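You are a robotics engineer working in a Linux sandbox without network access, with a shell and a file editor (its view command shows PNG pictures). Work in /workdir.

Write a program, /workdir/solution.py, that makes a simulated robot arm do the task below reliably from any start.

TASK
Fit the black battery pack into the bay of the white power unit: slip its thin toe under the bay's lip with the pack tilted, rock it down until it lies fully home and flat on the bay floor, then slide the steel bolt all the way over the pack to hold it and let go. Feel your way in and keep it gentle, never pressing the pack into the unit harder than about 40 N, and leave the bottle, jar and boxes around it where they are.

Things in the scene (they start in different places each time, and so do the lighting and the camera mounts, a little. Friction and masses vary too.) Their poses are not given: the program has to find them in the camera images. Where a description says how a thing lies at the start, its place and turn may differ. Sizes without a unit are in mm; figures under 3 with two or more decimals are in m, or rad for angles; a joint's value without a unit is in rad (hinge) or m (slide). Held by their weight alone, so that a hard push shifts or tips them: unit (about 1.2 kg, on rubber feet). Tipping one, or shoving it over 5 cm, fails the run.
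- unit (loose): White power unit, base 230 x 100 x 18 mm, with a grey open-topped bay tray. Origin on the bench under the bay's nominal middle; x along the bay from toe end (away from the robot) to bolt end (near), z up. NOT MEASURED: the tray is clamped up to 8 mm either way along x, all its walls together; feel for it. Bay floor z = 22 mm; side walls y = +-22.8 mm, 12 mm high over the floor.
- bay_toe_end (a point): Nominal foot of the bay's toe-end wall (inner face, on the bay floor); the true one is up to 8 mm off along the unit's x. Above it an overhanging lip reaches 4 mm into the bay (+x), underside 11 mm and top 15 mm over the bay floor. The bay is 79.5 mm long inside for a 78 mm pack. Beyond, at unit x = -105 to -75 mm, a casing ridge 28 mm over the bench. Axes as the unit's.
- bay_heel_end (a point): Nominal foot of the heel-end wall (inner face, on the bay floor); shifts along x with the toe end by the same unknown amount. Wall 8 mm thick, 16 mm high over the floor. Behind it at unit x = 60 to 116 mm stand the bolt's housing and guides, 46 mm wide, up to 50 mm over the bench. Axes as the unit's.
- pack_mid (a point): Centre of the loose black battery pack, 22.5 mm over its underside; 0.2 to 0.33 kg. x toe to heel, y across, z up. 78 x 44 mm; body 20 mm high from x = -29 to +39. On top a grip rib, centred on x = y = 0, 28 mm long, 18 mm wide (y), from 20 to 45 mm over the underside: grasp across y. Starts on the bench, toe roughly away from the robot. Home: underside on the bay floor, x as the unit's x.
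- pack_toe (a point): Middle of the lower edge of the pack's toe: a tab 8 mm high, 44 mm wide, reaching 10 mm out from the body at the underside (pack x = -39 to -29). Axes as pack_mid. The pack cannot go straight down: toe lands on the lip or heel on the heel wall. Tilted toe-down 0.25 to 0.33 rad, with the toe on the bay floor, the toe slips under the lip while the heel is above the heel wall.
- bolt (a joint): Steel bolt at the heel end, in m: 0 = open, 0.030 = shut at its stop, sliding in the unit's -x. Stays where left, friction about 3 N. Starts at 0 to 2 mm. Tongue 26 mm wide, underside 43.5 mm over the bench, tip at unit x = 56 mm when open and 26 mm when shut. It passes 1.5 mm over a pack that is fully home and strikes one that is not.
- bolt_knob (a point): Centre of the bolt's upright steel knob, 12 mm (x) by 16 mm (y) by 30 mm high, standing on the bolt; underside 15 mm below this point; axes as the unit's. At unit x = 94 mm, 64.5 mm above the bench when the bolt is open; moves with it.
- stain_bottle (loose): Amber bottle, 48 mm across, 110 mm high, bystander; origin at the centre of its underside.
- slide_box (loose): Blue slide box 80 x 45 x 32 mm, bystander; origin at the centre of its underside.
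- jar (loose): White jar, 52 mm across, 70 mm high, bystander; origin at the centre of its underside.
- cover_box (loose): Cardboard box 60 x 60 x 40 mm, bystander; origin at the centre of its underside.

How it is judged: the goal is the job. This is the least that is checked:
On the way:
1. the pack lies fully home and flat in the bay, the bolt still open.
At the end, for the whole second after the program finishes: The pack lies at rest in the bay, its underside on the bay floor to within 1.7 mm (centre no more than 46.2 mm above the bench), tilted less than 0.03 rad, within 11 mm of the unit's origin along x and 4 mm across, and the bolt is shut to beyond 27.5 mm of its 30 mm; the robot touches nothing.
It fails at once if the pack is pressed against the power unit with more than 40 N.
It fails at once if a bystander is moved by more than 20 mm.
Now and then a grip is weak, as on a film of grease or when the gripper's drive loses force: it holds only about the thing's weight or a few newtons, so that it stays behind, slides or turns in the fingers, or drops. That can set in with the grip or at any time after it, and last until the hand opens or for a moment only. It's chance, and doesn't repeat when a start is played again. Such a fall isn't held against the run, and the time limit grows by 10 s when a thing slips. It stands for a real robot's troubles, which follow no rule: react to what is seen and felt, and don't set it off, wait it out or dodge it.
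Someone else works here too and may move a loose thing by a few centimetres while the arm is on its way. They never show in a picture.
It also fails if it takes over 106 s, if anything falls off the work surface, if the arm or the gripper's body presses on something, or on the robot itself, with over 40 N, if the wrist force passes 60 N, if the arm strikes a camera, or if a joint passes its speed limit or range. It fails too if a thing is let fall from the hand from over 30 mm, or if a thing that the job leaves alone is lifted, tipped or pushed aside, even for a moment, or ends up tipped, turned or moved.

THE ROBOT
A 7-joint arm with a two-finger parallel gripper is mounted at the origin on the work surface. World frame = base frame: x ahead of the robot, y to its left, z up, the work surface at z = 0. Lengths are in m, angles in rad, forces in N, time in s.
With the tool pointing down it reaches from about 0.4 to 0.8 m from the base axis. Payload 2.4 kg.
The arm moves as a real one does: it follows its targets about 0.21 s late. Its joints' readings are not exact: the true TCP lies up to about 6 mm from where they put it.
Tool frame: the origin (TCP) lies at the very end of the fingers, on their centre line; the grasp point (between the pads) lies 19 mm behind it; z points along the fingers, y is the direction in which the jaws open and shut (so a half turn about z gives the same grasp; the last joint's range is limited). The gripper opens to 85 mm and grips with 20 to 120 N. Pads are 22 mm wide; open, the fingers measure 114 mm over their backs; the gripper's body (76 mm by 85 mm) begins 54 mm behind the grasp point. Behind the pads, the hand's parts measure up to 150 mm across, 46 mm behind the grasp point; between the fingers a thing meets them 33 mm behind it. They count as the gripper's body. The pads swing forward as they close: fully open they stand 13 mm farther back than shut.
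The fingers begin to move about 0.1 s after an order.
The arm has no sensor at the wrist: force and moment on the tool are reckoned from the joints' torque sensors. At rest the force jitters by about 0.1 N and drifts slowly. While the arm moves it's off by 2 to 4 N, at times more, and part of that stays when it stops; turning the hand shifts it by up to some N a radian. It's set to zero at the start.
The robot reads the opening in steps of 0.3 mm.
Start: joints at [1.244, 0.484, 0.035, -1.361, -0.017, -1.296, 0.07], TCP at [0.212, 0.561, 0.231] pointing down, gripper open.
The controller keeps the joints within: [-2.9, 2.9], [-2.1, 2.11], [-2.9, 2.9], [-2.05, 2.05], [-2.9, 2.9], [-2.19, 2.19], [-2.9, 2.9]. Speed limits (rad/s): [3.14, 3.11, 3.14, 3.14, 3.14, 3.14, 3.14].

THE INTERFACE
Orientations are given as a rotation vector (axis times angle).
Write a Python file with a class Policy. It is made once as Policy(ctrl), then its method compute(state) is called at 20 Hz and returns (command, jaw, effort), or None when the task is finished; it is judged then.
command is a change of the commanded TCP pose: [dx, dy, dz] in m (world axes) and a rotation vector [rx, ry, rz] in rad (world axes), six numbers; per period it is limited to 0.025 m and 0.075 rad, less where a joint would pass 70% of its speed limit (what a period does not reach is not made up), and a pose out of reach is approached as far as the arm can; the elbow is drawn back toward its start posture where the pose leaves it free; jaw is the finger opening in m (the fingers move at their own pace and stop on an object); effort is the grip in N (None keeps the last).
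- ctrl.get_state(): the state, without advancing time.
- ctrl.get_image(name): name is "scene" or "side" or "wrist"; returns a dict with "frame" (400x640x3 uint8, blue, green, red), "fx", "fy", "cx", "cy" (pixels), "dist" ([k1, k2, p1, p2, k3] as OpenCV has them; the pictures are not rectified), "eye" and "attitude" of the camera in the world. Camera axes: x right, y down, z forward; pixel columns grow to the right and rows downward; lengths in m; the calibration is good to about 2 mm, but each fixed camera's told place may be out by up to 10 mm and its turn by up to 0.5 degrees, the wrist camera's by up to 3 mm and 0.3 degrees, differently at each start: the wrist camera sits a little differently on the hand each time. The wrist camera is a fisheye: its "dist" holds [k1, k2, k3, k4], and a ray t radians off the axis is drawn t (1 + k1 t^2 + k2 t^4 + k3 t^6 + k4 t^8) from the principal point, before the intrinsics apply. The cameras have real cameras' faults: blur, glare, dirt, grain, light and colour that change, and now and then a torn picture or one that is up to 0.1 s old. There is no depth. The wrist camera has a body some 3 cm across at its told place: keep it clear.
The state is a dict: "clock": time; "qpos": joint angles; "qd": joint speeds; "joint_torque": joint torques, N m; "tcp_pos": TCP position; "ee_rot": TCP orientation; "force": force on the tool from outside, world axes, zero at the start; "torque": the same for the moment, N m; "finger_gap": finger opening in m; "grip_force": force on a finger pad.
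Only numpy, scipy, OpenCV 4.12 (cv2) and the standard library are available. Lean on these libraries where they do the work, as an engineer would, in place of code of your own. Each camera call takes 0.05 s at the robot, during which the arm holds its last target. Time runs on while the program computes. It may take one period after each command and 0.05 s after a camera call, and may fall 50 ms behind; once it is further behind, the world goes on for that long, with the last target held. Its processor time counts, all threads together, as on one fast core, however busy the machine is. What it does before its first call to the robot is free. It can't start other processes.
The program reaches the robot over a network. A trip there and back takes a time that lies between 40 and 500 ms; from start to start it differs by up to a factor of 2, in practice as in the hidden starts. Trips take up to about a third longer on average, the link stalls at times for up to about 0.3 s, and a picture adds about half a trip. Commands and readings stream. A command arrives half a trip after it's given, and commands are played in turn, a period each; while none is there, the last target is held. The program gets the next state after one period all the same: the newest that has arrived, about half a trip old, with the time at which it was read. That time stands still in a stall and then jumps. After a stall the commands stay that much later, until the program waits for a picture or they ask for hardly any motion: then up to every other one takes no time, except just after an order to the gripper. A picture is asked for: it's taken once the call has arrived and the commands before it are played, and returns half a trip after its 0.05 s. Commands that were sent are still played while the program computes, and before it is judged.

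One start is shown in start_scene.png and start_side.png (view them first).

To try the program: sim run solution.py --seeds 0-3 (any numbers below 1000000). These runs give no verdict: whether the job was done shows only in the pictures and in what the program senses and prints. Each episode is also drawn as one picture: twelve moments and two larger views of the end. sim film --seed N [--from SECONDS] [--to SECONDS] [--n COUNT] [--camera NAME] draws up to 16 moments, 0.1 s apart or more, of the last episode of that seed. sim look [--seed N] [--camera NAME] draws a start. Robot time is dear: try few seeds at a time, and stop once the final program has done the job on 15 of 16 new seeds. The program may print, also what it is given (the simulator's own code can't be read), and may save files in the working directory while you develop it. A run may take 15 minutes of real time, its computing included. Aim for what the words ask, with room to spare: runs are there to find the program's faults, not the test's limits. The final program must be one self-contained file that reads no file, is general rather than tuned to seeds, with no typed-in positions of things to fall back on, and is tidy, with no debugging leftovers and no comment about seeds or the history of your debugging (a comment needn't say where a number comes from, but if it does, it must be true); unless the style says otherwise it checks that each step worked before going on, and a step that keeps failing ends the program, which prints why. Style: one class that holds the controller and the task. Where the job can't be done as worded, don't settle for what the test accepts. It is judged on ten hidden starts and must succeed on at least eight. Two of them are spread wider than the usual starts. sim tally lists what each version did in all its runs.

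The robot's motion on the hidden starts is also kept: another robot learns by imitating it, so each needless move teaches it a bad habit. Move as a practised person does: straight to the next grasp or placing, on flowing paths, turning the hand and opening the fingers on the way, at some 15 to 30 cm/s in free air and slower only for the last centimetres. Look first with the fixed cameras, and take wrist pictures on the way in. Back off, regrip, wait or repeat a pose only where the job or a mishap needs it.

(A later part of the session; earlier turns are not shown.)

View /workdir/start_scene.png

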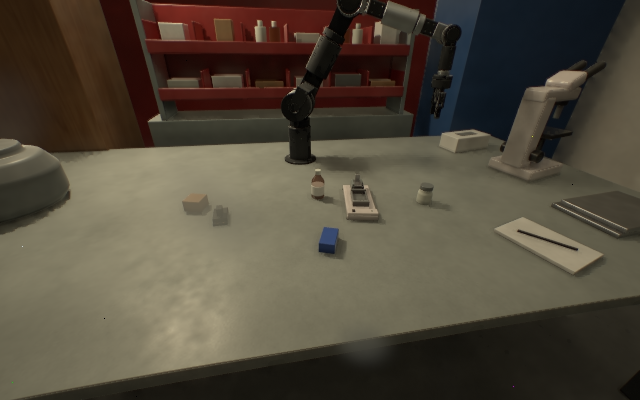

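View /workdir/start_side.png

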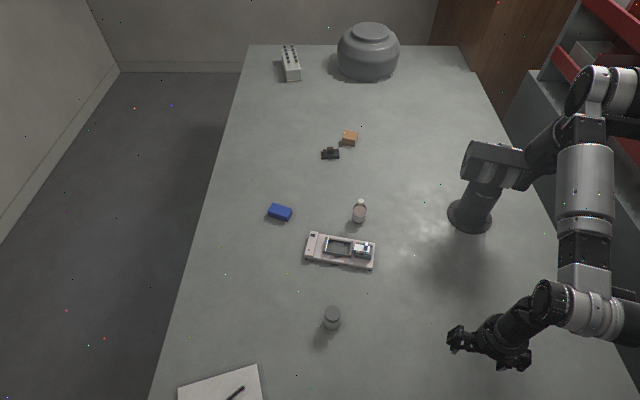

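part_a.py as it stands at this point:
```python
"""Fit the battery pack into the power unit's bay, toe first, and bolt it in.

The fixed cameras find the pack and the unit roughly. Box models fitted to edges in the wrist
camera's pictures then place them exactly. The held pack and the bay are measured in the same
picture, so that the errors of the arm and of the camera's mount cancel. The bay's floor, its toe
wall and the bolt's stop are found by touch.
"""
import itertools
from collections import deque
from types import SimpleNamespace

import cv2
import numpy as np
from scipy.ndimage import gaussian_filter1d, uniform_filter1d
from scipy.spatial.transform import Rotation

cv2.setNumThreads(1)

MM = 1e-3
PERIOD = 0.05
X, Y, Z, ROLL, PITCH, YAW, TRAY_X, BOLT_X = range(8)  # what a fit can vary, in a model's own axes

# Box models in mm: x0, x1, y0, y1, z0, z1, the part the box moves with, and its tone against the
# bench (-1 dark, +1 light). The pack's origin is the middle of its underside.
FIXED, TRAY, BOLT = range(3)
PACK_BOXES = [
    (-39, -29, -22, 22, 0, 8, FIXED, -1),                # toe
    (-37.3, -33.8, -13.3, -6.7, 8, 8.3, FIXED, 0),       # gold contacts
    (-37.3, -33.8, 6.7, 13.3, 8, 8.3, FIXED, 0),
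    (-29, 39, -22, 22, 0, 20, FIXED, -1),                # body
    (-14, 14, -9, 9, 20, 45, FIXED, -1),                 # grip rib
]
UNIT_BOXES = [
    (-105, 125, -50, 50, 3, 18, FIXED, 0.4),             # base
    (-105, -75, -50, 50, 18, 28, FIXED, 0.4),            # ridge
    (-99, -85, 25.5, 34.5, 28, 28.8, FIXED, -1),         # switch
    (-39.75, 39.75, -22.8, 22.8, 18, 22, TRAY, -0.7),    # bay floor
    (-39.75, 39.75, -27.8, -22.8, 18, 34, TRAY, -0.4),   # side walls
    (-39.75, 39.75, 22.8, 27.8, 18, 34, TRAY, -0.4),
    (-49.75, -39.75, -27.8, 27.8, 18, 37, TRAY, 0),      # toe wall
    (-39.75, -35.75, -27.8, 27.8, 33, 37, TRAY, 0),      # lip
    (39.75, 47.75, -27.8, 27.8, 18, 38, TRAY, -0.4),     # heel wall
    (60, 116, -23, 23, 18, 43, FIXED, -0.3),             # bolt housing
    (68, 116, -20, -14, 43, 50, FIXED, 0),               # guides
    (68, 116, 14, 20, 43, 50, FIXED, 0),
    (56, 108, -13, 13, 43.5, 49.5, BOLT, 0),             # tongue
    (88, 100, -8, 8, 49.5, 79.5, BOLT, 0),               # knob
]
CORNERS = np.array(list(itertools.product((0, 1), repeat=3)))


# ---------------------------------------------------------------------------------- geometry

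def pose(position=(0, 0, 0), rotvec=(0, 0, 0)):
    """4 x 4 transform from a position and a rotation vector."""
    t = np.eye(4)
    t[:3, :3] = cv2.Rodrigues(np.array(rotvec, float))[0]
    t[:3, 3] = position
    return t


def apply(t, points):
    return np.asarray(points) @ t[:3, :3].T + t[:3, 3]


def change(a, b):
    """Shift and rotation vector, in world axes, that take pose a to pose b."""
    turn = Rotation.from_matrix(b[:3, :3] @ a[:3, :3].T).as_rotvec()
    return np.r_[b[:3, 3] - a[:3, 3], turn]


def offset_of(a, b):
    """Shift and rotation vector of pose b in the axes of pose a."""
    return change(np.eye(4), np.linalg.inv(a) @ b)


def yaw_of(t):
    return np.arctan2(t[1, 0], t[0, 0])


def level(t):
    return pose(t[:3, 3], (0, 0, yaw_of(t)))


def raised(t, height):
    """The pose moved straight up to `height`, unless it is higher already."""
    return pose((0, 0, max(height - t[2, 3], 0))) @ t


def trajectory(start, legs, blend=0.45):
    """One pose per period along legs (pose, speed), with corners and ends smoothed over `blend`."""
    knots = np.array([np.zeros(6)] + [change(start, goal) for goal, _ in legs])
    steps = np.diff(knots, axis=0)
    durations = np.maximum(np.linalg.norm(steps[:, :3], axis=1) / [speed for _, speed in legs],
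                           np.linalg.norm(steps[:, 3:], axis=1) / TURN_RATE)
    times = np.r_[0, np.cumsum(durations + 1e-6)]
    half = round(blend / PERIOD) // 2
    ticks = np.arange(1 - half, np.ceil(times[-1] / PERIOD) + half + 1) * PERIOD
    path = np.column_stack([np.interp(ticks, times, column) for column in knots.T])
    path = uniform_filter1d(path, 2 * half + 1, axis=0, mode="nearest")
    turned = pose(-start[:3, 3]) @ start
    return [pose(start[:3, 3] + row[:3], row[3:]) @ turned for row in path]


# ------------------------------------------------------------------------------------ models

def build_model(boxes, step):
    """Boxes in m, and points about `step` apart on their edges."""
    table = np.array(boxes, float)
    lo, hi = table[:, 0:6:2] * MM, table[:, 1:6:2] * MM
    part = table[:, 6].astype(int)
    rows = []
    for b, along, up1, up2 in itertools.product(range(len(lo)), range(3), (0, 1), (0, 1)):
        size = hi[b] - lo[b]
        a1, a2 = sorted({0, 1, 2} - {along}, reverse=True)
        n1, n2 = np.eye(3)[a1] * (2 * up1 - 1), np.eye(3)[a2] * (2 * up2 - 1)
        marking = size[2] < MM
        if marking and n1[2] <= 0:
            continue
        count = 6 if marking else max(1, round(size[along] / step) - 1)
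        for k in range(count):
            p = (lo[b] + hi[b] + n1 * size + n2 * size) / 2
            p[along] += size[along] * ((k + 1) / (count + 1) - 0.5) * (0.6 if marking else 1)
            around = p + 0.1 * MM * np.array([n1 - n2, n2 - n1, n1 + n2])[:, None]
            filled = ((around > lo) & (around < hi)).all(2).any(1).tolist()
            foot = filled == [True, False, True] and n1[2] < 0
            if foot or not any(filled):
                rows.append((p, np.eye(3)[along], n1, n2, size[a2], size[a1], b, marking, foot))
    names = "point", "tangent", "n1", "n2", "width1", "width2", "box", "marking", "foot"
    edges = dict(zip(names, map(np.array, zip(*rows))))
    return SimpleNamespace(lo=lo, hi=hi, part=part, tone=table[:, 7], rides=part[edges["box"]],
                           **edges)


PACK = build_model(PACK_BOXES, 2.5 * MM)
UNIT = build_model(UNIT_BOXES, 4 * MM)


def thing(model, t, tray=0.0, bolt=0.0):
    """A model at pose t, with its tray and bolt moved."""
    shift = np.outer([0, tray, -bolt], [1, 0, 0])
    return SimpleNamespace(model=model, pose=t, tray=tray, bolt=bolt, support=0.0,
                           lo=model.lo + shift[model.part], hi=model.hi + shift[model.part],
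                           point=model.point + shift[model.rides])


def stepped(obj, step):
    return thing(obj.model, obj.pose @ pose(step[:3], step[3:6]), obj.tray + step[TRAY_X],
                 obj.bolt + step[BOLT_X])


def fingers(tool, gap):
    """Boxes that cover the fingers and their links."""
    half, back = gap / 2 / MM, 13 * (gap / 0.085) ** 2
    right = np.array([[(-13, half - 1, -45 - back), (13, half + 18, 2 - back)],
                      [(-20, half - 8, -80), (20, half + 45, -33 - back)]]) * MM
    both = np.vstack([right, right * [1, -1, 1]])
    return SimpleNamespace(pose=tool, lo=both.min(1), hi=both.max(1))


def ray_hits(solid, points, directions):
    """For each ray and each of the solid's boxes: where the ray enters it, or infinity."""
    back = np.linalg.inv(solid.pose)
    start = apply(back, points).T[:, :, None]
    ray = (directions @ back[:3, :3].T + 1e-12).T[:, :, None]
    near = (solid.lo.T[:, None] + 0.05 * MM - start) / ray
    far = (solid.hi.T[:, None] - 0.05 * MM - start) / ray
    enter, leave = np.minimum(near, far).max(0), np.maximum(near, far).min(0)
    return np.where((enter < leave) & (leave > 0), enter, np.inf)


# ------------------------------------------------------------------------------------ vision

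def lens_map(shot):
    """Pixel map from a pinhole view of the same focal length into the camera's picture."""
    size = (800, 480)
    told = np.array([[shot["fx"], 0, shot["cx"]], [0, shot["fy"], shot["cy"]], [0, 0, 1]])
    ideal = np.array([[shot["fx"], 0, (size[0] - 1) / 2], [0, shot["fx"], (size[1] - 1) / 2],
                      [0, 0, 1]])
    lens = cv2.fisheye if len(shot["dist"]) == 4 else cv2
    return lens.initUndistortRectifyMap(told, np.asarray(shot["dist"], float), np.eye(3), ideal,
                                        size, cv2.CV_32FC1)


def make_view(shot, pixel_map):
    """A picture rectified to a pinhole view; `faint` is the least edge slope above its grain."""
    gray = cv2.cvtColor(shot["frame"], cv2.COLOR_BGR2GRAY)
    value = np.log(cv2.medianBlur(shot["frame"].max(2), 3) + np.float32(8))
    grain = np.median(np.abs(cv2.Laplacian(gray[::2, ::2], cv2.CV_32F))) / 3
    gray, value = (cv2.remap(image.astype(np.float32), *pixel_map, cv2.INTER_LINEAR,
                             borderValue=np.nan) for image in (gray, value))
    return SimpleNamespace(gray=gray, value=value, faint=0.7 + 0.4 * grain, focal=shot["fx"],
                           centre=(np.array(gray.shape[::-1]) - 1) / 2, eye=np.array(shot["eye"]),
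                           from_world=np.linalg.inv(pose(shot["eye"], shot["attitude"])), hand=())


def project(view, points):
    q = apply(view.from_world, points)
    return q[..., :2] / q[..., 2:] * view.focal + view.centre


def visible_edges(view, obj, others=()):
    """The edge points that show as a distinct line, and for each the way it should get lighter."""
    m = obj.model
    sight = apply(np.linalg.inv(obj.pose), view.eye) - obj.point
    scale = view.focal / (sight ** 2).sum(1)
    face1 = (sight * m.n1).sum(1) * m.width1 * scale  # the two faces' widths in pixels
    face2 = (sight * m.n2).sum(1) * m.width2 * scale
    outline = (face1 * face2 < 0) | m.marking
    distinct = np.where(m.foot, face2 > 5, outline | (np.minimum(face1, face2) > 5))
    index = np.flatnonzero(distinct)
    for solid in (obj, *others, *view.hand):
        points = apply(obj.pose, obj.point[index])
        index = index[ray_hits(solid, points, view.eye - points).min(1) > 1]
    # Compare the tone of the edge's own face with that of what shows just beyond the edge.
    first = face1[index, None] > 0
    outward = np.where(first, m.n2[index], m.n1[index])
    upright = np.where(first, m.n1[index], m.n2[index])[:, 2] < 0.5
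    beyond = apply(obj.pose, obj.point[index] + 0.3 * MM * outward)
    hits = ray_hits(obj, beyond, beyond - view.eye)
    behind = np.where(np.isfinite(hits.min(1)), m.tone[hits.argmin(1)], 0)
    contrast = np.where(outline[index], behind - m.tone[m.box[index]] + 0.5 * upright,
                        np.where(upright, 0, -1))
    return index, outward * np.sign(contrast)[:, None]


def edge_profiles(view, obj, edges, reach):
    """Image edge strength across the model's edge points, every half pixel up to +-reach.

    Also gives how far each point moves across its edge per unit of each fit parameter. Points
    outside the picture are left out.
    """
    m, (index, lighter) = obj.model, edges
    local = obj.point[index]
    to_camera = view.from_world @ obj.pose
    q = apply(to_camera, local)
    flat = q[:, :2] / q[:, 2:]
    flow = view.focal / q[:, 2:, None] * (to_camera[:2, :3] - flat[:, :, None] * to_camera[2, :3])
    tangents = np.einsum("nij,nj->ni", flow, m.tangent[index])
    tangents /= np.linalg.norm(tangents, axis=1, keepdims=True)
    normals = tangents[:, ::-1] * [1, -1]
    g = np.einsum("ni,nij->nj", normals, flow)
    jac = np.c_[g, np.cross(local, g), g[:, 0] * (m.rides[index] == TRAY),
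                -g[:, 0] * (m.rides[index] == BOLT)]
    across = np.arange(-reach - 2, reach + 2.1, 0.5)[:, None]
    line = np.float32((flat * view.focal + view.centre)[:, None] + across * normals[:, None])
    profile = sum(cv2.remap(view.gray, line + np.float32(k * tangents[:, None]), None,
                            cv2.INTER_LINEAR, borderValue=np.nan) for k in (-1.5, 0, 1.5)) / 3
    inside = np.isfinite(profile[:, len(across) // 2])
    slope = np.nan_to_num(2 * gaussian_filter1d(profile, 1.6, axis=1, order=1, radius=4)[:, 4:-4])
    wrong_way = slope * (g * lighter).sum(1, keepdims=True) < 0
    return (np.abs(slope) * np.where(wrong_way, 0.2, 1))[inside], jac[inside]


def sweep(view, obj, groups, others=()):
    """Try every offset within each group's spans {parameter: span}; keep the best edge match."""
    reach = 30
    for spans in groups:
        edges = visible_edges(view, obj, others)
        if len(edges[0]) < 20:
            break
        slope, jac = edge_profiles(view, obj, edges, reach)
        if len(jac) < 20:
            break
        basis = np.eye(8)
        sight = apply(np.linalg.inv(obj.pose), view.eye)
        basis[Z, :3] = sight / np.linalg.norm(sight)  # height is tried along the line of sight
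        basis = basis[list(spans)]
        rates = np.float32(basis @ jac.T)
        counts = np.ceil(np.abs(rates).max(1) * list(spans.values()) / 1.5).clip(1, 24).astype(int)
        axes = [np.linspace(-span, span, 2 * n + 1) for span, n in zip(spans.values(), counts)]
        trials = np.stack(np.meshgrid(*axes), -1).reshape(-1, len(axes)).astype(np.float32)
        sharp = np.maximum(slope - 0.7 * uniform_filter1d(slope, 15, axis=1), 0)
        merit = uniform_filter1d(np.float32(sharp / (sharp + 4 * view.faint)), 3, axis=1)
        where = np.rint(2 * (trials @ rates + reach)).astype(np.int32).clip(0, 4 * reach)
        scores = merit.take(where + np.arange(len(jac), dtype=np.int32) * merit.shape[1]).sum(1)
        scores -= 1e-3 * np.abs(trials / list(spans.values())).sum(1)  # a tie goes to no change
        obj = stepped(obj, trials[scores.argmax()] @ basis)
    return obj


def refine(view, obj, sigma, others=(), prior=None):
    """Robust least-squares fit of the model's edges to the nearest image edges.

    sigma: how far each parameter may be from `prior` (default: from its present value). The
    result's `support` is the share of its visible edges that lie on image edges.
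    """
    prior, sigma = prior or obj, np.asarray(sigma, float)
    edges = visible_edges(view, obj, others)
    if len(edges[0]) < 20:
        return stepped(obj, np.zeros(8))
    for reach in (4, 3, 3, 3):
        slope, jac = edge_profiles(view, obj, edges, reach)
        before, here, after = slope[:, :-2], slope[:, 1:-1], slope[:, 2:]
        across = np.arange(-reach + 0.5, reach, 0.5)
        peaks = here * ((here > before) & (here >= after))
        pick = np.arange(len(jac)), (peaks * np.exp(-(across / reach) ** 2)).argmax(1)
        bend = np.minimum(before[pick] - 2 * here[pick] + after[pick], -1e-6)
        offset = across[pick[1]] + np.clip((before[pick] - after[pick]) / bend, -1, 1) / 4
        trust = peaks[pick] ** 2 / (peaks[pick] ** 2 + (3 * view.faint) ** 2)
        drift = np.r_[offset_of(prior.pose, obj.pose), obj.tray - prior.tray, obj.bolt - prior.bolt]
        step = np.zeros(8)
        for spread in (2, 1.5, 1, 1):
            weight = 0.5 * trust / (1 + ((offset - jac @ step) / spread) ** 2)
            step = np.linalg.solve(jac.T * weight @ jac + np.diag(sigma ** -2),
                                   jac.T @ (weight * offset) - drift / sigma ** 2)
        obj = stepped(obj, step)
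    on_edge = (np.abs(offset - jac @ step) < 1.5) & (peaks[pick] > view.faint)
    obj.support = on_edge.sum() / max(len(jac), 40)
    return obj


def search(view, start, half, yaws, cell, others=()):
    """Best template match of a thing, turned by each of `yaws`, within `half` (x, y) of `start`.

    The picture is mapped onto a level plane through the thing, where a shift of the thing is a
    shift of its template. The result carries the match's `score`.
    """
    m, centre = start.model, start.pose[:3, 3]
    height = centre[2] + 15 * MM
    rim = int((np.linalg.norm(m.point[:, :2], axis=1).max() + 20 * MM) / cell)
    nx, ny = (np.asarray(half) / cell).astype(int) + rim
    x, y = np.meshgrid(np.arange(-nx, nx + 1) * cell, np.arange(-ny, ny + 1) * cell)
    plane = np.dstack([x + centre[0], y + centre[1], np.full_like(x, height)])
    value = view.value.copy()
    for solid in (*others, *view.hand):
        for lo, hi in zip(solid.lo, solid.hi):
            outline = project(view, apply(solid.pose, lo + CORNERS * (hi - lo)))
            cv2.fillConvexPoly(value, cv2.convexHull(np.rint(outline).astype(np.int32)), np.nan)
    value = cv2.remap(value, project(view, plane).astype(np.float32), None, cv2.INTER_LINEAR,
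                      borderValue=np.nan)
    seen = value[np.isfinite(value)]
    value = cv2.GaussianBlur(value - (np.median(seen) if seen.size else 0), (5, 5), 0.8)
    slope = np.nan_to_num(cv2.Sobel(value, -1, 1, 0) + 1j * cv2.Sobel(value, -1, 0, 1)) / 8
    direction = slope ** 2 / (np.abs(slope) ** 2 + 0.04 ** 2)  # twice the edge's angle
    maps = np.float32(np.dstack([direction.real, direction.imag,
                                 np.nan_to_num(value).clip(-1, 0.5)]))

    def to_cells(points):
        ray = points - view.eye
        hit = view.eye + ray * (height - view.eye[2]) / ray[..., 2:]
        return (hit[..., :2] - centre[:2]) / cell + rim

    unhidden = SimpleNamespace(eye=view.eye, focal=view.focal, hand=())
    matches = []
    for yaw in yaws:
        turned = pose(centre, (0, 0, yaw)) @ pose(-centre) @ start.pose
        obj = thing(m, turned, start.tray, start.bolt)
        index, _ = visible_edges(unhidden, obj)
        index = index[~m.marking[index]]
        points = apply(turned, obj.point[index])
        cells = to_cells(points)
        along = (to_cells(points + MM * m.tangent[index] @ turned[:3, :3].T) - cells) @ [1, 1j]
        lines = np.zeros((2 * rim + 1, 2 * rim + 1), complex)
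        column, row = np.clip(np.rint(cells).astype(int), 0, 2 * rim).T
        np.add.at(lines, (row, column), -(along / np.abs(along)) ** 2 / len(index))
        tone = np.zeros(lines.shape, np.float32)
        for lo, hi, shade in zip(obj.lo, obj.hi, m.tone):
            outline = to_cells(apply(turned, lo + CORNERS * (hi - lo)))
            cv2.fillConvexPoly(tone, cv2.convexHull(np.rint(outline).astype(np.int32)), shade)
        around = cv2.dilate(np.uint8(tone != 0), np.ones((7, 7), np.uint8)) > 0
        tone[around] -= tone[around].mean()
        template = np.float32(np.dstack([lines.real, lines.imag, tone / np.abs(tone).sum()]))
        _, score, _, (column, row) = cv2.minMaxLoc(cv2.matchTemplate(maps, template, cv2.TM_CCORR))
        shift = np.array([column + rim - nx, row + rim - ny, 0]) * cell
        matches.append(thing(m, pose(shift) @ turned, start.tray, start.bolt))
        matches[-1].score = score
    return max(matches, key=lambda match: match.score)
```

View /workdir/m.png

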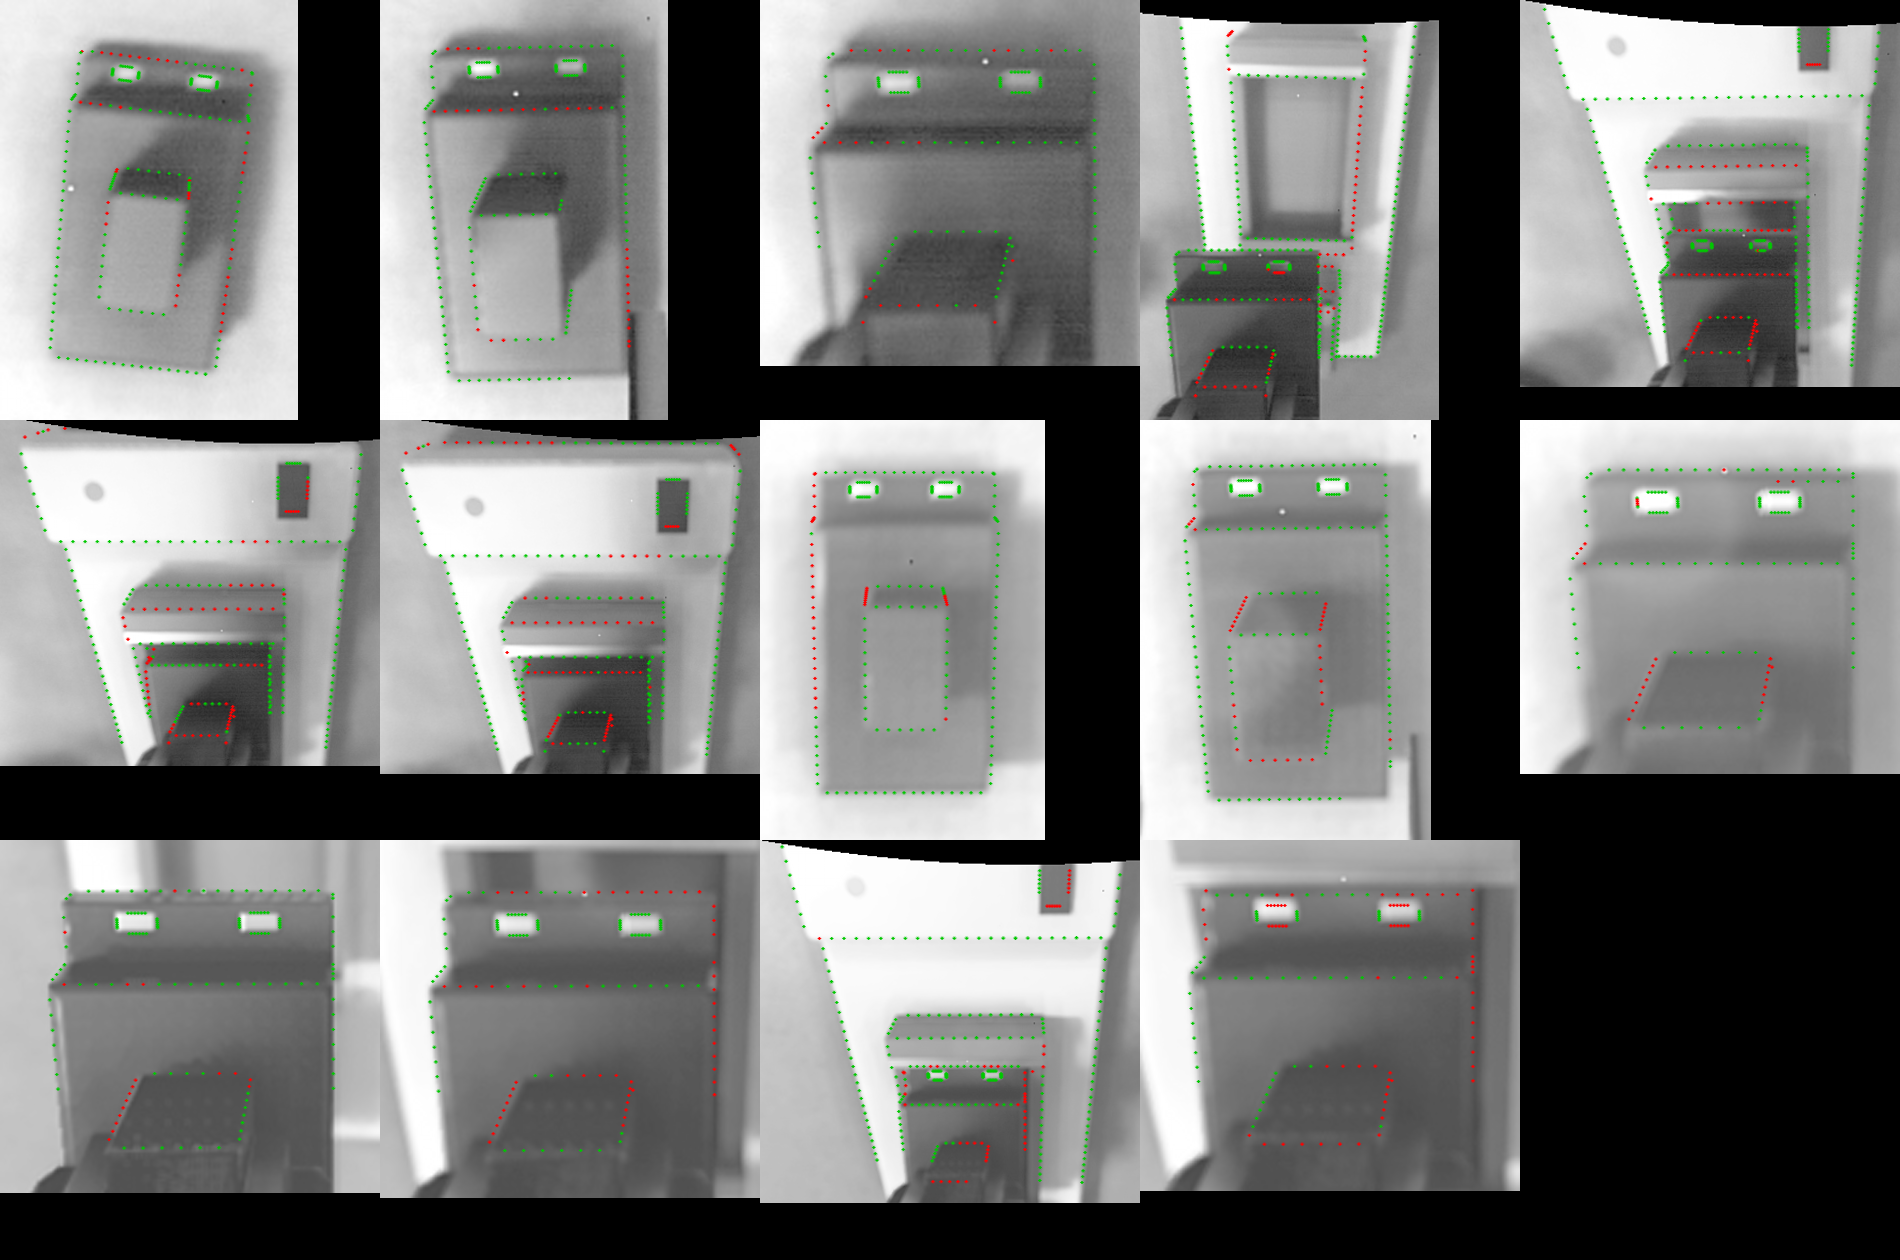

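```bash
cd /workdir; python3 - <<'E'
s=open('part_a.py').read()
s=s.replace("-37.3, -33.8, -13.3, -6.7","-37.5, -34, -13.4, -6.6").replace("-37.3, -33.8, 6.7, 13.3","-37.5, -34, 6.6, 13.4")
s=s.replace("(-99, -85, 25.5, 34.5, 28, 28.8","(-99, -84, 25.5, 35, 28, 28.8")
s=s.replace("(3 * view.faint) ** 2)","(6 * view.faint) ** 2)")
s=s.replace("PERIOD = 0.05\n","PERIOD = 0.05\nTURN_RATE = 0.9\n")
open('part_a.py','w').write(s)
E
cat > part_b.py <<'E'

# -------------------------------------------------------------------------------------- task

HAND_DOWN = pose(rotvec=(0, np.pi, 0))  # the tool in a thing's axes, camera on the toe's side
FAST, BRISK, SLOW = 0.28, 0.15, 0.08
OPENING, EFFORT = 50 * MM, 100
CLEAR = 0.13            # height that passes over everything on the bench
GRASP_HEIGHT = 26 * MM  # fingertips over the pack's underside
TILT = 0.31
ENTRY = 9 * MM          # toe from the toe wall on the way down: clear of both lip and bolt
HOVER = 22 * MM         # toe over the bay floor for the last look
TOE_HEIGHT, BAY_END, BAY_FLOOR, HALF_PACK = 8 * MM, -39.75 * MM, 22 * MM, 39 * MM
KNOB, KNOB_GRASP, STROKE = 94 * MM, 60 * MM, 30 * MM


class Policy:
    def __init__(self, ctrl):
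        self.ctrl = ctrl
        self.state = ctrl.get_state()
        self.forces = deque([self.state["force"]], maxlen=3)
        self.target = self.tool()
        self.jaw = self.state["finger_gap"]
        self.lens_maps = {}
        self.mount = None   # the tool in the wrist camera's axes
        self.grip = None    # the pack in the tool's axes, while it is held
        self.pack = self.unit = None
        self.task = self.run()

    def compute(self, state):
        if state["clock"] > self.state["clock"]:
            self.forces.append(state["force"])
        self.state = state
        target = next(self.task, None)
        if target is None:
            return None
        command, self.target = change(self.target, target), target
        return command, self.jaw, EFFORT

    def report(self, text):
        print(f"{self.state['clock']:5.1f} s  {text}")

    def note(self, *a):
        pass

    def tool(self):
        return pose(self.state["tcp_pos"], self.state["ee_rot"])

    def force(self):
        return np.mean(self.forces, axis=0)

    def move(self, *legs, blend=0.45):
        start = self.force()
        for target in trajectory(self.target, legs, blend):
            yield target
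            if self.grip is not None and self.state["finger_gap"] < 12 * MM:
                raise RuntimeError("dropped")
            if np.linalg.norm(self.force() - start) > 22:
                raise RuntimeError("bumped")

    def hold(self, seconds):
        for _ in range(round(seconds / PERIOD)):
            yield self.target

    def feel(self, legs, direction, threshold, blend=0.25):
        """Move along `direction` until the force against it rises by `threshold`."""
        trail = []
        for target in trajectory(self.target, legs, blend) + [legs[-1][0]] * 30:
            travel, push = self.state["tcp_pos"] @ direction, -self.force() @ direction
            trail.append((travel, push))
            earlier = [f for s, f in trail if s < travel - 5 * MM] or [trail[0][1]]
            if push - np.mean(earlier[-4:]) > threshold():
                return True
            if legs[-1][0][:3, 3] @ direction - travel < 0.5 * MM:
                break
            yield target
        return False

    def look(self, camera="wrist"):
        shot = self.ctrl.get_image(camera)
        self.state = self.ctrl.get_state()
        if camera not in self.lens_maps:
            self.lens_maps[camera] = lens_map(shot)
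        view = make_view(shot, self.lens_maps[camera])
        if camera == "wrist":
            if self.mount is None:
                self.mount = view.from_world @ self.tool()
            view.tool = np.linalg.inv(view.from_world) @ self.mount
            view.hand = [fingers(view.tool, self.state["finger_gap"])]
        self.note("shot", camera, shot, view)
        return view

    def survey(self):
        view = self.look("side")
        self.look("scene")
        self.look()
        strips = [pose((0.57, y, 0), (0, 0, np.pi)) for y in (-0.3, 0, 0.3)]
        best = lambda found: max(found, key=lambda f: f.score)
        self.unit = best(search(view, thing(UNIT, s), (0.2, 0.15), np.linspace(-0.7, 0.7, 15), 4 * MM) for s in strips)
        self.pack = best(search(view, thing(PACK, s), (0.2, 0.15), np.linspace(-0.9, 0.9, 7), 3 * MM) for s in strips)
        self.note("fit", "side", self.unit, self.pack)

    def find_pack(self, view, half, turn):
        pack = search(view, thing(PACK, level(self.pack.pose)), (half, half), np.arange(-turn, turn + 0.01, 0.15), 2 * MM)
        pack = sweep(view, pack, [{Y: 6 * MM, YAW: 0.15}, {X: 5 * MM, Y: 2 * MM, Z: 8 * MM}, {Y: 2 * MM, YAW: 0.04, Z: 4 * MM}])
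        pack = refine(view, pack, [0.02, 0.02, 0.004, 0.005, 0.005, 0.1, 1, 1])
        self.note("fit", "pack", pack)
        if pack.support < 0.45:
            raise RuntimeError("no pack")
        self.pack = pack

    def find_unit(self, view, half, others):
        unit = thing(UNIT, level(self.unit.pose), self.unit.tray, self.unit.bolt)
        if half:
            unit = search(view, unit, (half, half), np.linspace(-0.24, 0.24, 9), 2.5 * MM, others)
            unit = sweep(view, unit, [{Y: 4 * MM, YAW: 0.05, Z: 8 * MM}, {X: 8 * MM, TRAY_X: 9 * MM}, {X: 2 * MM, Y: MM, Z: 4 * MM}], others)
        else:
            unit = sweep(view, unit, [{Y: 7 * MM, YAW: 0.03}, {X: 7 * MM, TRAY_X: 3 * MM}, {X: 2 * MM, Y: MM, Z: 4 * MM}], others)
        unit = refine(view, unit, [0.02, 0.02, 0.006, 0.005, 0.005, 0.1, 0.004, 0.002], others)
        self.note("fit", "unit", unit, *others)
        if unit.support < 0.5:
            raise RuntimeError("no unit")
        self.unit = unit

    def find_grip(self, view, sigma):
        expected = thing(PACK, view.tool @ self.grip)
        pack = sweep(view, expected, [{X: 5 * MM, Y: 4 * MM, Z: 3 * MM}])
        pack = refine(view, pack, [sigma, sigma, sigma, 0.004, 0.008, 0.004, 1, 1], prior=expected)
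        self.grip = np.linalg.inv(view.tool) @ pack.pose
        self.note("grip", pack, self.grip)
        if pack.support < 0.4:
            raise RuntimeError("slipped")
        return pack

    def toe_at(self, x, z, tilt, y=0.0):
        """Tool pose that puts the held pack's toe x from the toe wall and z over the bay floor."""
        toe = pose((BAY_END + self.unit.tray + x, y, BAY_FLOOR + z), (0, -tilt, 0))
        return level(self.unit.pose) @ toe @ pose((HALF_PACK, 0, 0)) @ np.linalg.inv(self.grip)

    def toe(self):
        """Where the arm's readings put the toe, in the terms of toe_at."""
        pack = np.linalg.inv(level(self.unit.pose)) @ self.tool() @ self.grip
        return apply(pack, (-HALF_PACK, 0, 0)) - (BAY_END + self.unit.tray, 0, BAY_FLOOR)

    def close(self):
        self.jaw = 0.0
        for _ in range(50):
            yield self.target
            if self.state["grip_force"] > 15 or self.state["finger_gap"] < 8 * MM:
                break

    def pick(self):
        over = lambda height: level(self.pack.pose) @ pose((0, 0, height)) @ HAND_DOWN
        self.jaw = OPENING
        self.note("tag", "approach")
        yield from self.move((over(CLEAR), FAST))
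        self.find_pack(self.look(), 0.08, 0.45)
        yield from self.move((over(0.065), BRISK))
        yield from self.hold(0.15)
        self.find_pack(self.look(), 0.05, 0.3)
        yield from self.move((over(GRASP_HEIGHT), SLOW), blend=0.35)
        yield from self.hold(0.1)
        self.note("tag", "close")
        yield from self.close()
        self.grip = np.linalg.inv(self.target) @ level(self.pack.pose)

    def carry(self):
        self.note("tag", "carry")
        side = np.sign(self.toe()[1])
        yield from self.move((raised(self.target, CLEAR + GRASP_HEIGHT), FAST),
                             (self.toe_at(ENTRY, CLEAR - BAY_FLOOR, 0.1, side * 45 * MM), FAST))
        view = self.look()
        self.find_unit(view, 0.07, [self.find_grip(view, 3 * MM)])
        yield from self.move((self.toe_at(ENTRY, HOVER, TILT), BRISK))

    def insert(self):
        yield from self.hold(0.3)
        view = self.look()
        self.find_unit(view, 0, [self.find_grip(view, MM)])
        down, forward = np.array([0, 0, -1.0]), -level(self.unit.pose)[:3, 0]
        self.note("tag", "floor")
        hit = yield from self.feel([(self.toe_at(ENTRY, 17 * MM, TILT), 0.025), (self.toe_at(ENTRY, 3 * MM, TILT), 0.014),
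                                    (self.toe_at(ENTRY, -4 * MM, TILT), 0.006)], down, lambda: 2 if self.toe()[2] < 3 * MM else 3.5)
        self.note("say", "floor", hit, self.toe() / MM)
        if self.toe()[2] > 4 * MM:
            raise RuntimeError("landed")
        floor = np.clip(self.toe()[2] + 1.3 * MM, -2 * MM, 2 * MM)
        self.note("tag", "wall")
        wall = TOE_HEIGHT * np.sin(TILT)
        yield from self.move((self.toe_at(ENTRY - MM, floor + 0.5 * MM, TILT), 0.015), blend=0.15)
        hit = yield from self.feel([(self.toe_at(wall + 2 * MM, floor + 0.5 * MM, TILT), 0.010), (self.toe_at(wall - 3 * MM, floor + 0.5 * MM, TILT), 0.005)], forward, lambda: 3)
        self.note("say", "wall", hit, self.toe() / MM - [wall / MM, 0, 0])
        wall = np.clip(self.toe()[0] - wall, -2 * MM, 0)
        self.note("tag", "rock")
        legs = [(self.toe_at(wall + TOE_HEIGHT * np.sin(t) + ease * MM, floor + z * MM, t), 0.015)
                for t, ease, z in ((0.26, 0, 0.3), (0.18, 0, 0), (0.1, 0.8, 0), (0, 1.2, -1))]
        yield from self.move(*legs, blend=0.25)
        self.note("tag", "seat")
        yield from self.hold(0.6)
        self.note("say", "seat", self.toe() / MM, self.force())

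    def bolt(self):
        centring = pose((0, -self.grip[1, 3], 0))
        at = lambda x, z: level(self.unit.pose) @ pose((x, 0, z)) @ HAND_DOWN @ centring
        self.grip = None
        self.jaw = OPENING
        self.note("tag", "release")
        while self.state["finger_gap"] < 22 * MM:
            yield self.target
        yield from self.move((at(self.unit.tray + 5 * MM, 0.068), SLOW), (at(0.045, 0.072), BRISK), blend=0.35)
        view = self.look()
        home = lambda: thing(PACK, self.unit.pose @ pose((self.unit.tray, 0, BAY_FLOOR)))
        self.find_unit(view, 0, [home()])
        self.note("fit", "home", refine(view, home(), [MM, MM, 3 * MM, 0.02, 0.05, 0.01, 1, 1], [self.unit]))
        self.jaw = 34 * MM
        self.note("tag", "knob")
        knob = KNOB - np.clip(self.unit.bolt, 0, 2 * MM)
        yield from self.move((at(knob, KNOB_GRASP), BRISK), blend=0.35)
        yield from self.hold(0.1)
        yield from self.close()
        self.note("tag", "slide")
        forward = -level(self.unit.pose)[:3, 0]
        hit = yield from self.feel([(at(KNOB - STROKE + 3 * MM, KNOB_GRASP), 0.03), (at(KNOB - STROKE - 4 * MM, KNOB_GRASP), 0.008)], forward, lambda: 7)
        self.note("say", "slide", hit, apply(np.linalg.inv(self.unit.pose), self.state["tcp_pos"]) / MM)
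        self.note("tag", "leave")
        self.jaw = 34 * MM
        while self.state["finger_gap"] < 22 * MM:
            yield self.target
        yield from self.move((raised(self.target, 0.105), BRISK), blend=0.35)
        view = self.look()
        self.unit = thing(UNIT, self.unit.pose, self.unit.tray, STROKE)
        self.find_unit(view, 0, [home()])
        self.note("fit", "home", refine(view, home(), [MM, MM, 3 * MM, 0.02, 0.05, 0.01, 1, 1], [self.unit]))

    def run(self):
        try:
            self.survey()
            yield from self.pick()
            yield from self.carry()
            yield from self.insert()
            yield from self.bolt()
        except RuntimeError as why:
            self.report(why)
            yield from self.hold(1)
            self.look(); self.look("side")
E
cat > harness.py <<'E'

import pickle as _pk, time as _t, os as _os
_Base = Policy
class Policy(_Base):
    def __init__(s, ctrl):
        s._name='data/r_%d_%d.pkl'%(_t.time()*1000%1e9,_os.getpid()); s._f=open(s._name,'wb'); s._tag=''; print('log',s._name)
        np.set_printoptions(precision=1,suppress=True,linewidth=200)
        super().__init__(ctrl)
    def _w(s,*r):
        _pk.dump(r,s._f); s._f.flush()
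    def compute(s, st):
        r=super().compute(st); s._w('tick',s._tag,st,s.target,s.jaw,s.grip,None if s.unit is None else (s.unit.pose,s.unit.tray)); return r
    def note(s,k,*a):
        t=s.state['clock']
        ser=lambda o:('P' if o.model is PACK else 'U',o.pose,o.tray,o.bolt,o.support)
        def show(o): return '%s sup %.2f %s rpy %s'%(ser(o)[0],o.support,o.pose[:3,3]*1000,Rotation.from_matrix(o.pose[:3,:3]).as_euler('xyz')*1000)+(' tray %.1f bolt %.1f'%(o.tray*1000,o.bolt*1000) if o.model is UNIT else '')+(' score %.2f'%o.score if hasattr(o,'score') else '')
        if k=='tag': s._tag=a[0]
        elif k=='shot': s._w('shot',s._tag,a[0],a[1],getattr(a[2],'tool',None),s.state)
        elif k=='fit':
            s._w('fit',a[0],[ser(o) for o in a[1:]])
            if a[0]=='home': print('%.1f home %.2f'%(t,a[1].support),offset_of(s.unit.pose@pose((s.unit.tray,0,.022)),a[1].pose)*1000)
            else: print('%.1f'%t,a[0],*[show(o) for o in (a[1:] if a[0]=='side' else a[1:2])])
        elif k=='grip': s._w('grip',ser(a[0])); print('%.1f grip %.2f'%(t,a[0].support),change(HAND_DOWN,a[1])*1000)
        else: print('%.1f'%t,*a)
E
cat part_a.py part_b.py harness.py > dev.py; sim run dev.py --seeds 0-3
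```

```text
seed 0: ran (26.87 s, 0.34 s of it while the program computed)
  peaks (forces smoothed over 0.04 s; joint_speed as a share of its limit): {'wrist_N': 19.96, 'joint_speed': 0.31}
  printed:
    log data/r_219953363_12205.pkl
    0.9 side U sup 0.00 [570. 128.   0.] rpy [   0.     0.  2841.6] tray 0.0 bolt 0.0 score 0.61 P sup 0.00 [ 540. -231.    0.] rpy [    0.      0.  -2841.6] score 0.95
    5.1 pack P sup 0.88 [ 544.8 -241.4   -2.1] rpy [    1.4     3.  -2849.2]
    6.6 pack P sup 0.86 [ 544.4 -241.1   -2.5] rpy [   -2.5     0.9 -2832.6]
    10.5 grip 0.88 [-0.1  1.3 26.4  2.   3.2 -2.7]
    10.5 unit U sup 0.51 [574.  126.8  -5. ] rpy [   0.2    1.9 2865.2] tray 10.0 bolt -2.5
    12.3 grip 0.62 [-0.1  1.4 27.5  2.9  1.8 -5. ]
    12.3 unit U sup 0.60 [572.6 124.3  -3.5] rpy [   1.5   -1.6 2857.2] tray 9.7 bolt -2.5
    14.4 floor True [ 8.9 -0.1  1.4]
    16.8 wall True [-1.6 -0.1  3.1]
    18.7 seat [-0.9 -0.2  1.6] [ 6.9 -9.5 -2.9]
    20.3 unit U sup 0.57 [578.2 123.7  -0.4] rpy [   1.1   -0.3 2855.9] tray 14.2 bolt -2.1
    20.3 home 0.72 [-1.   0.8 -1.1 12.4 24.4 -0.7]
    23.9 slide True [64.6 -1.1 61. ]
    25.5 unit U sup 0.64 [578.1 123.9  -0. ] rpy [  -1.2    0.8 2857.3] tray 13.0 bolt 30.1
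    25.5 home 0.80 [ -1.5   0.4   0.8 -16.5  25.4   0. ]
seed 1: ran (25.07 s, 0.62 s of it while the program computed)
  peaks (forces smoothed over 0.04 s; joint_speed as a share of its limit): {'wrist_N': 16.5, 'joint_speed': 0.19}
  printed:
    log data/r_219953186_12206.pkl
    0.6 side U sup 0.00 [538. -88.   0.] rpy [    0.      0.  -2841.6] tray 0.0 bolt 0.0 score 0.59 P sup 0.00 [465. 237.   0.] rpy [    0.      0.  -2841.6] score 0.92
    3.1 pack P sup 0.77 [467.1 242.1   1.2] rpy [    0.1     1.  -2929.9]
    4.5 pack P sup 0.83 [466.4 242.7  -0.7] rpy [   -1.6     2.4 -2910.4]
    8.2 grip 0.88 [-0.8 -1.8 29.   1.9  2.  -1.5]
    8.2 unit U sup 0.72 [543.1 -79.9  -2.6] rpy [   -2.8     1.1 -2889. ] tray -6.2 bolt 1.4
    9.9 grip 0.71 [-0.7 -1.9 29.6  3.4  2.1 -2.5]
    9.9 unit U sup 0.77 [542.9 -78.9  -2.5] rpy [   -0.5     0.  -2870.6] tray -4.7 bolt 1.4
    12.3 floor True [9.  0.  0.1]
    14.4 wall True [-0.8  0.1  2.5]
    16.3 seat [-0.6 -0.3  1.2] [-1.   0.8 -1. ]
    17.8 unit U sup 0.74 [542.1 -79.5  -2.5] rpy [   -0.9     5.1 -2870.1] tray -6.4 bolt 1.1
    17.8 home 0.59 [-1.9  0.6  3.8 -1.2 35.5 -2.2]
    22.4 slide False [63.3  1.9 61.3]
    23.7 unit U sup 0.77 [540.2 -80.2  -1.9] rpy [   -0.8     4.2 -2867.4] tray -10.1 bolt 30.2
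    23.7 home 0.73 [ 0.8  0.6  3.1 22.6 12.3 -0.8]
seed 2: ran (26.36 s, 0.37 s of it while the program computed)
  peaks (forces smoothed over 0.04 s; joint_speed as a share of its limit): {'wrist_N': 19.54, 'joint_speed': 0.18}; upsets: ['pack was moved 19 mm at 3.9 s']
  printed:
    log data/r_219953339_12208.pkl
    0.8 side U sup 0.00 [538. 184.   0.] rpy [   0.     0.  2941.6] tray 0.0 bolt 0.0 score 0.70 P sup 0.00 [603. -69.   0.] rpy [   0.     0.  2841.6] score 0.94
    4.5 pack P sup 0.78 [606.6 -88.4   0.9] rpy [   1.4    1.2 2877.2]
    5.9 pack P sup 0.87 [605.7 -87.4  -2.4] rpy [   0.3    1.3 2887.9]
    9.5 grip 0.68 [-0.5  1.  27.4  1.2  1.1 -1.7]
    9.5 unit U sup 0.69 [520.5 177.1  -4.3] rpy [  -2.6   -0.3 2911.3] tray 4.1 bolt 0.0
    11.3 grip 0.54 [-0.3  0.8 27.8  2.1  0.2 -3.5]
    11.3 unit U sup 0.86 [521.9 176.   -2.6] rpy [  -1.2   -0.8 2899.3] tray 6.4 bolt 0.0
    13.6 floor True [ 8.9 -0.1  0.3]
    16.0 wall True [-2.1 -0.   2.7]
    17.9 seat [-1.4 -0.2  1.4] [-2.4 -1.6 -2.4]
    19.6 unit U sup 0.72 [521.7 176.7  -3.5] rpy [  -1.5   -1.9 2901.1] tray 3.5 bolt 0.3
    19.6 home 0.72 [-0.1  0.7  1.5  5.3 13.4  1.7]
    23.6 slide True [63.9 -0.9 60.9]
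    25.0 unit U sup 0.73 [518.9 177.3  -2.8] rpy [  -2.7    3.3 2900.6] tray 1.7 bolt 30.7
    25.0 home 0.70 [-1.5  0.4  2.  -3.6  5.7  1.1]
seed 3: ran (26.92 s, 0.34 s of it while the program computed)
  peaks (forces smoothed over 0.04 s; joint_speed as a share of its limit): {'wrist_N': 16.45, 'joint_speed': 0.33}; upsets: ['pack was moved 25 mm at 3.1 s']
  printed:
    log data/r_219953596_12207.pkl
    0.8 side U sup 0.00 [ 534. -112.    0.] rpy [    0.      0.  -3041.6] tray 0.0 bolt 0.0 score 0.59 P sup 0.00 [642.  90.   0.] rpy [   0.     0.  2541.6] score 0.85
    4.2 pack P sup 0.73 [626.9 119.4   1.8] rpy [   2.    -0.9 2693.6]
    5.6 pack P sup 0.83 [626.  120.7  -2.5] rpy [  -0.6   -1.9 2697.3]
    9.1 grip 0.75 [ 0.1  0.6 26.2  1.1  1.6 -0.2]
    9.1 unit U sup 0.73 [ 536.4 -104.    -2.7] rpy [   -3.      1.1 -3100.7] tray -5.3 bolt -0.2
    10.9 grip 0.67 [ 0.5  0.8 25.8  2.1  6.8 -1.8]
    10.9 unit U sup 0.83 [ 537.5 -103.5   -2.3] rpy [   -3.5    -1.  -3091.3] tray -2.8 bolt -0.2
    13.2 floor True [ 8.9 -0.1  1.3]
    15.9 wall True [-2.3  0.   3.1]
    17.8 seat [-1.9  0.2  1.8] [ 1.9 -2.2 -3.1]
    19.4 unit U sup 0.70 [ 536.  -103.4   -1.9] rpy [   -5.2     1.2 -3086.2] tray -6.5 bolt 0.6
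    19.4 home 0.67 [ -1.6   0.3   3.  -10.2 -13.3  -4.7]
    24.1 slide False [63.  -0.8 61.1]
    25.5 unit U sup 0.74 [ 535.3 -103.4   -1.3] rpy [   -3.7     4.6 -3087.8] tray -9.1 bolt 30.8
    25.5 home 0.69 [-1.5  0.8  6.3  1.7 27.7 -4.4]
seed 0 drawn, picture: /workdir/pics/film_9_0.png
seed 1 drawn, picture: /workdir/pics/film_9_1.png
seed 2 drawn, picture: /workdir/pics/film_9_2.png
seed 3 drawn, picture: /workdir/pics/film_9_3.png
4 run
```

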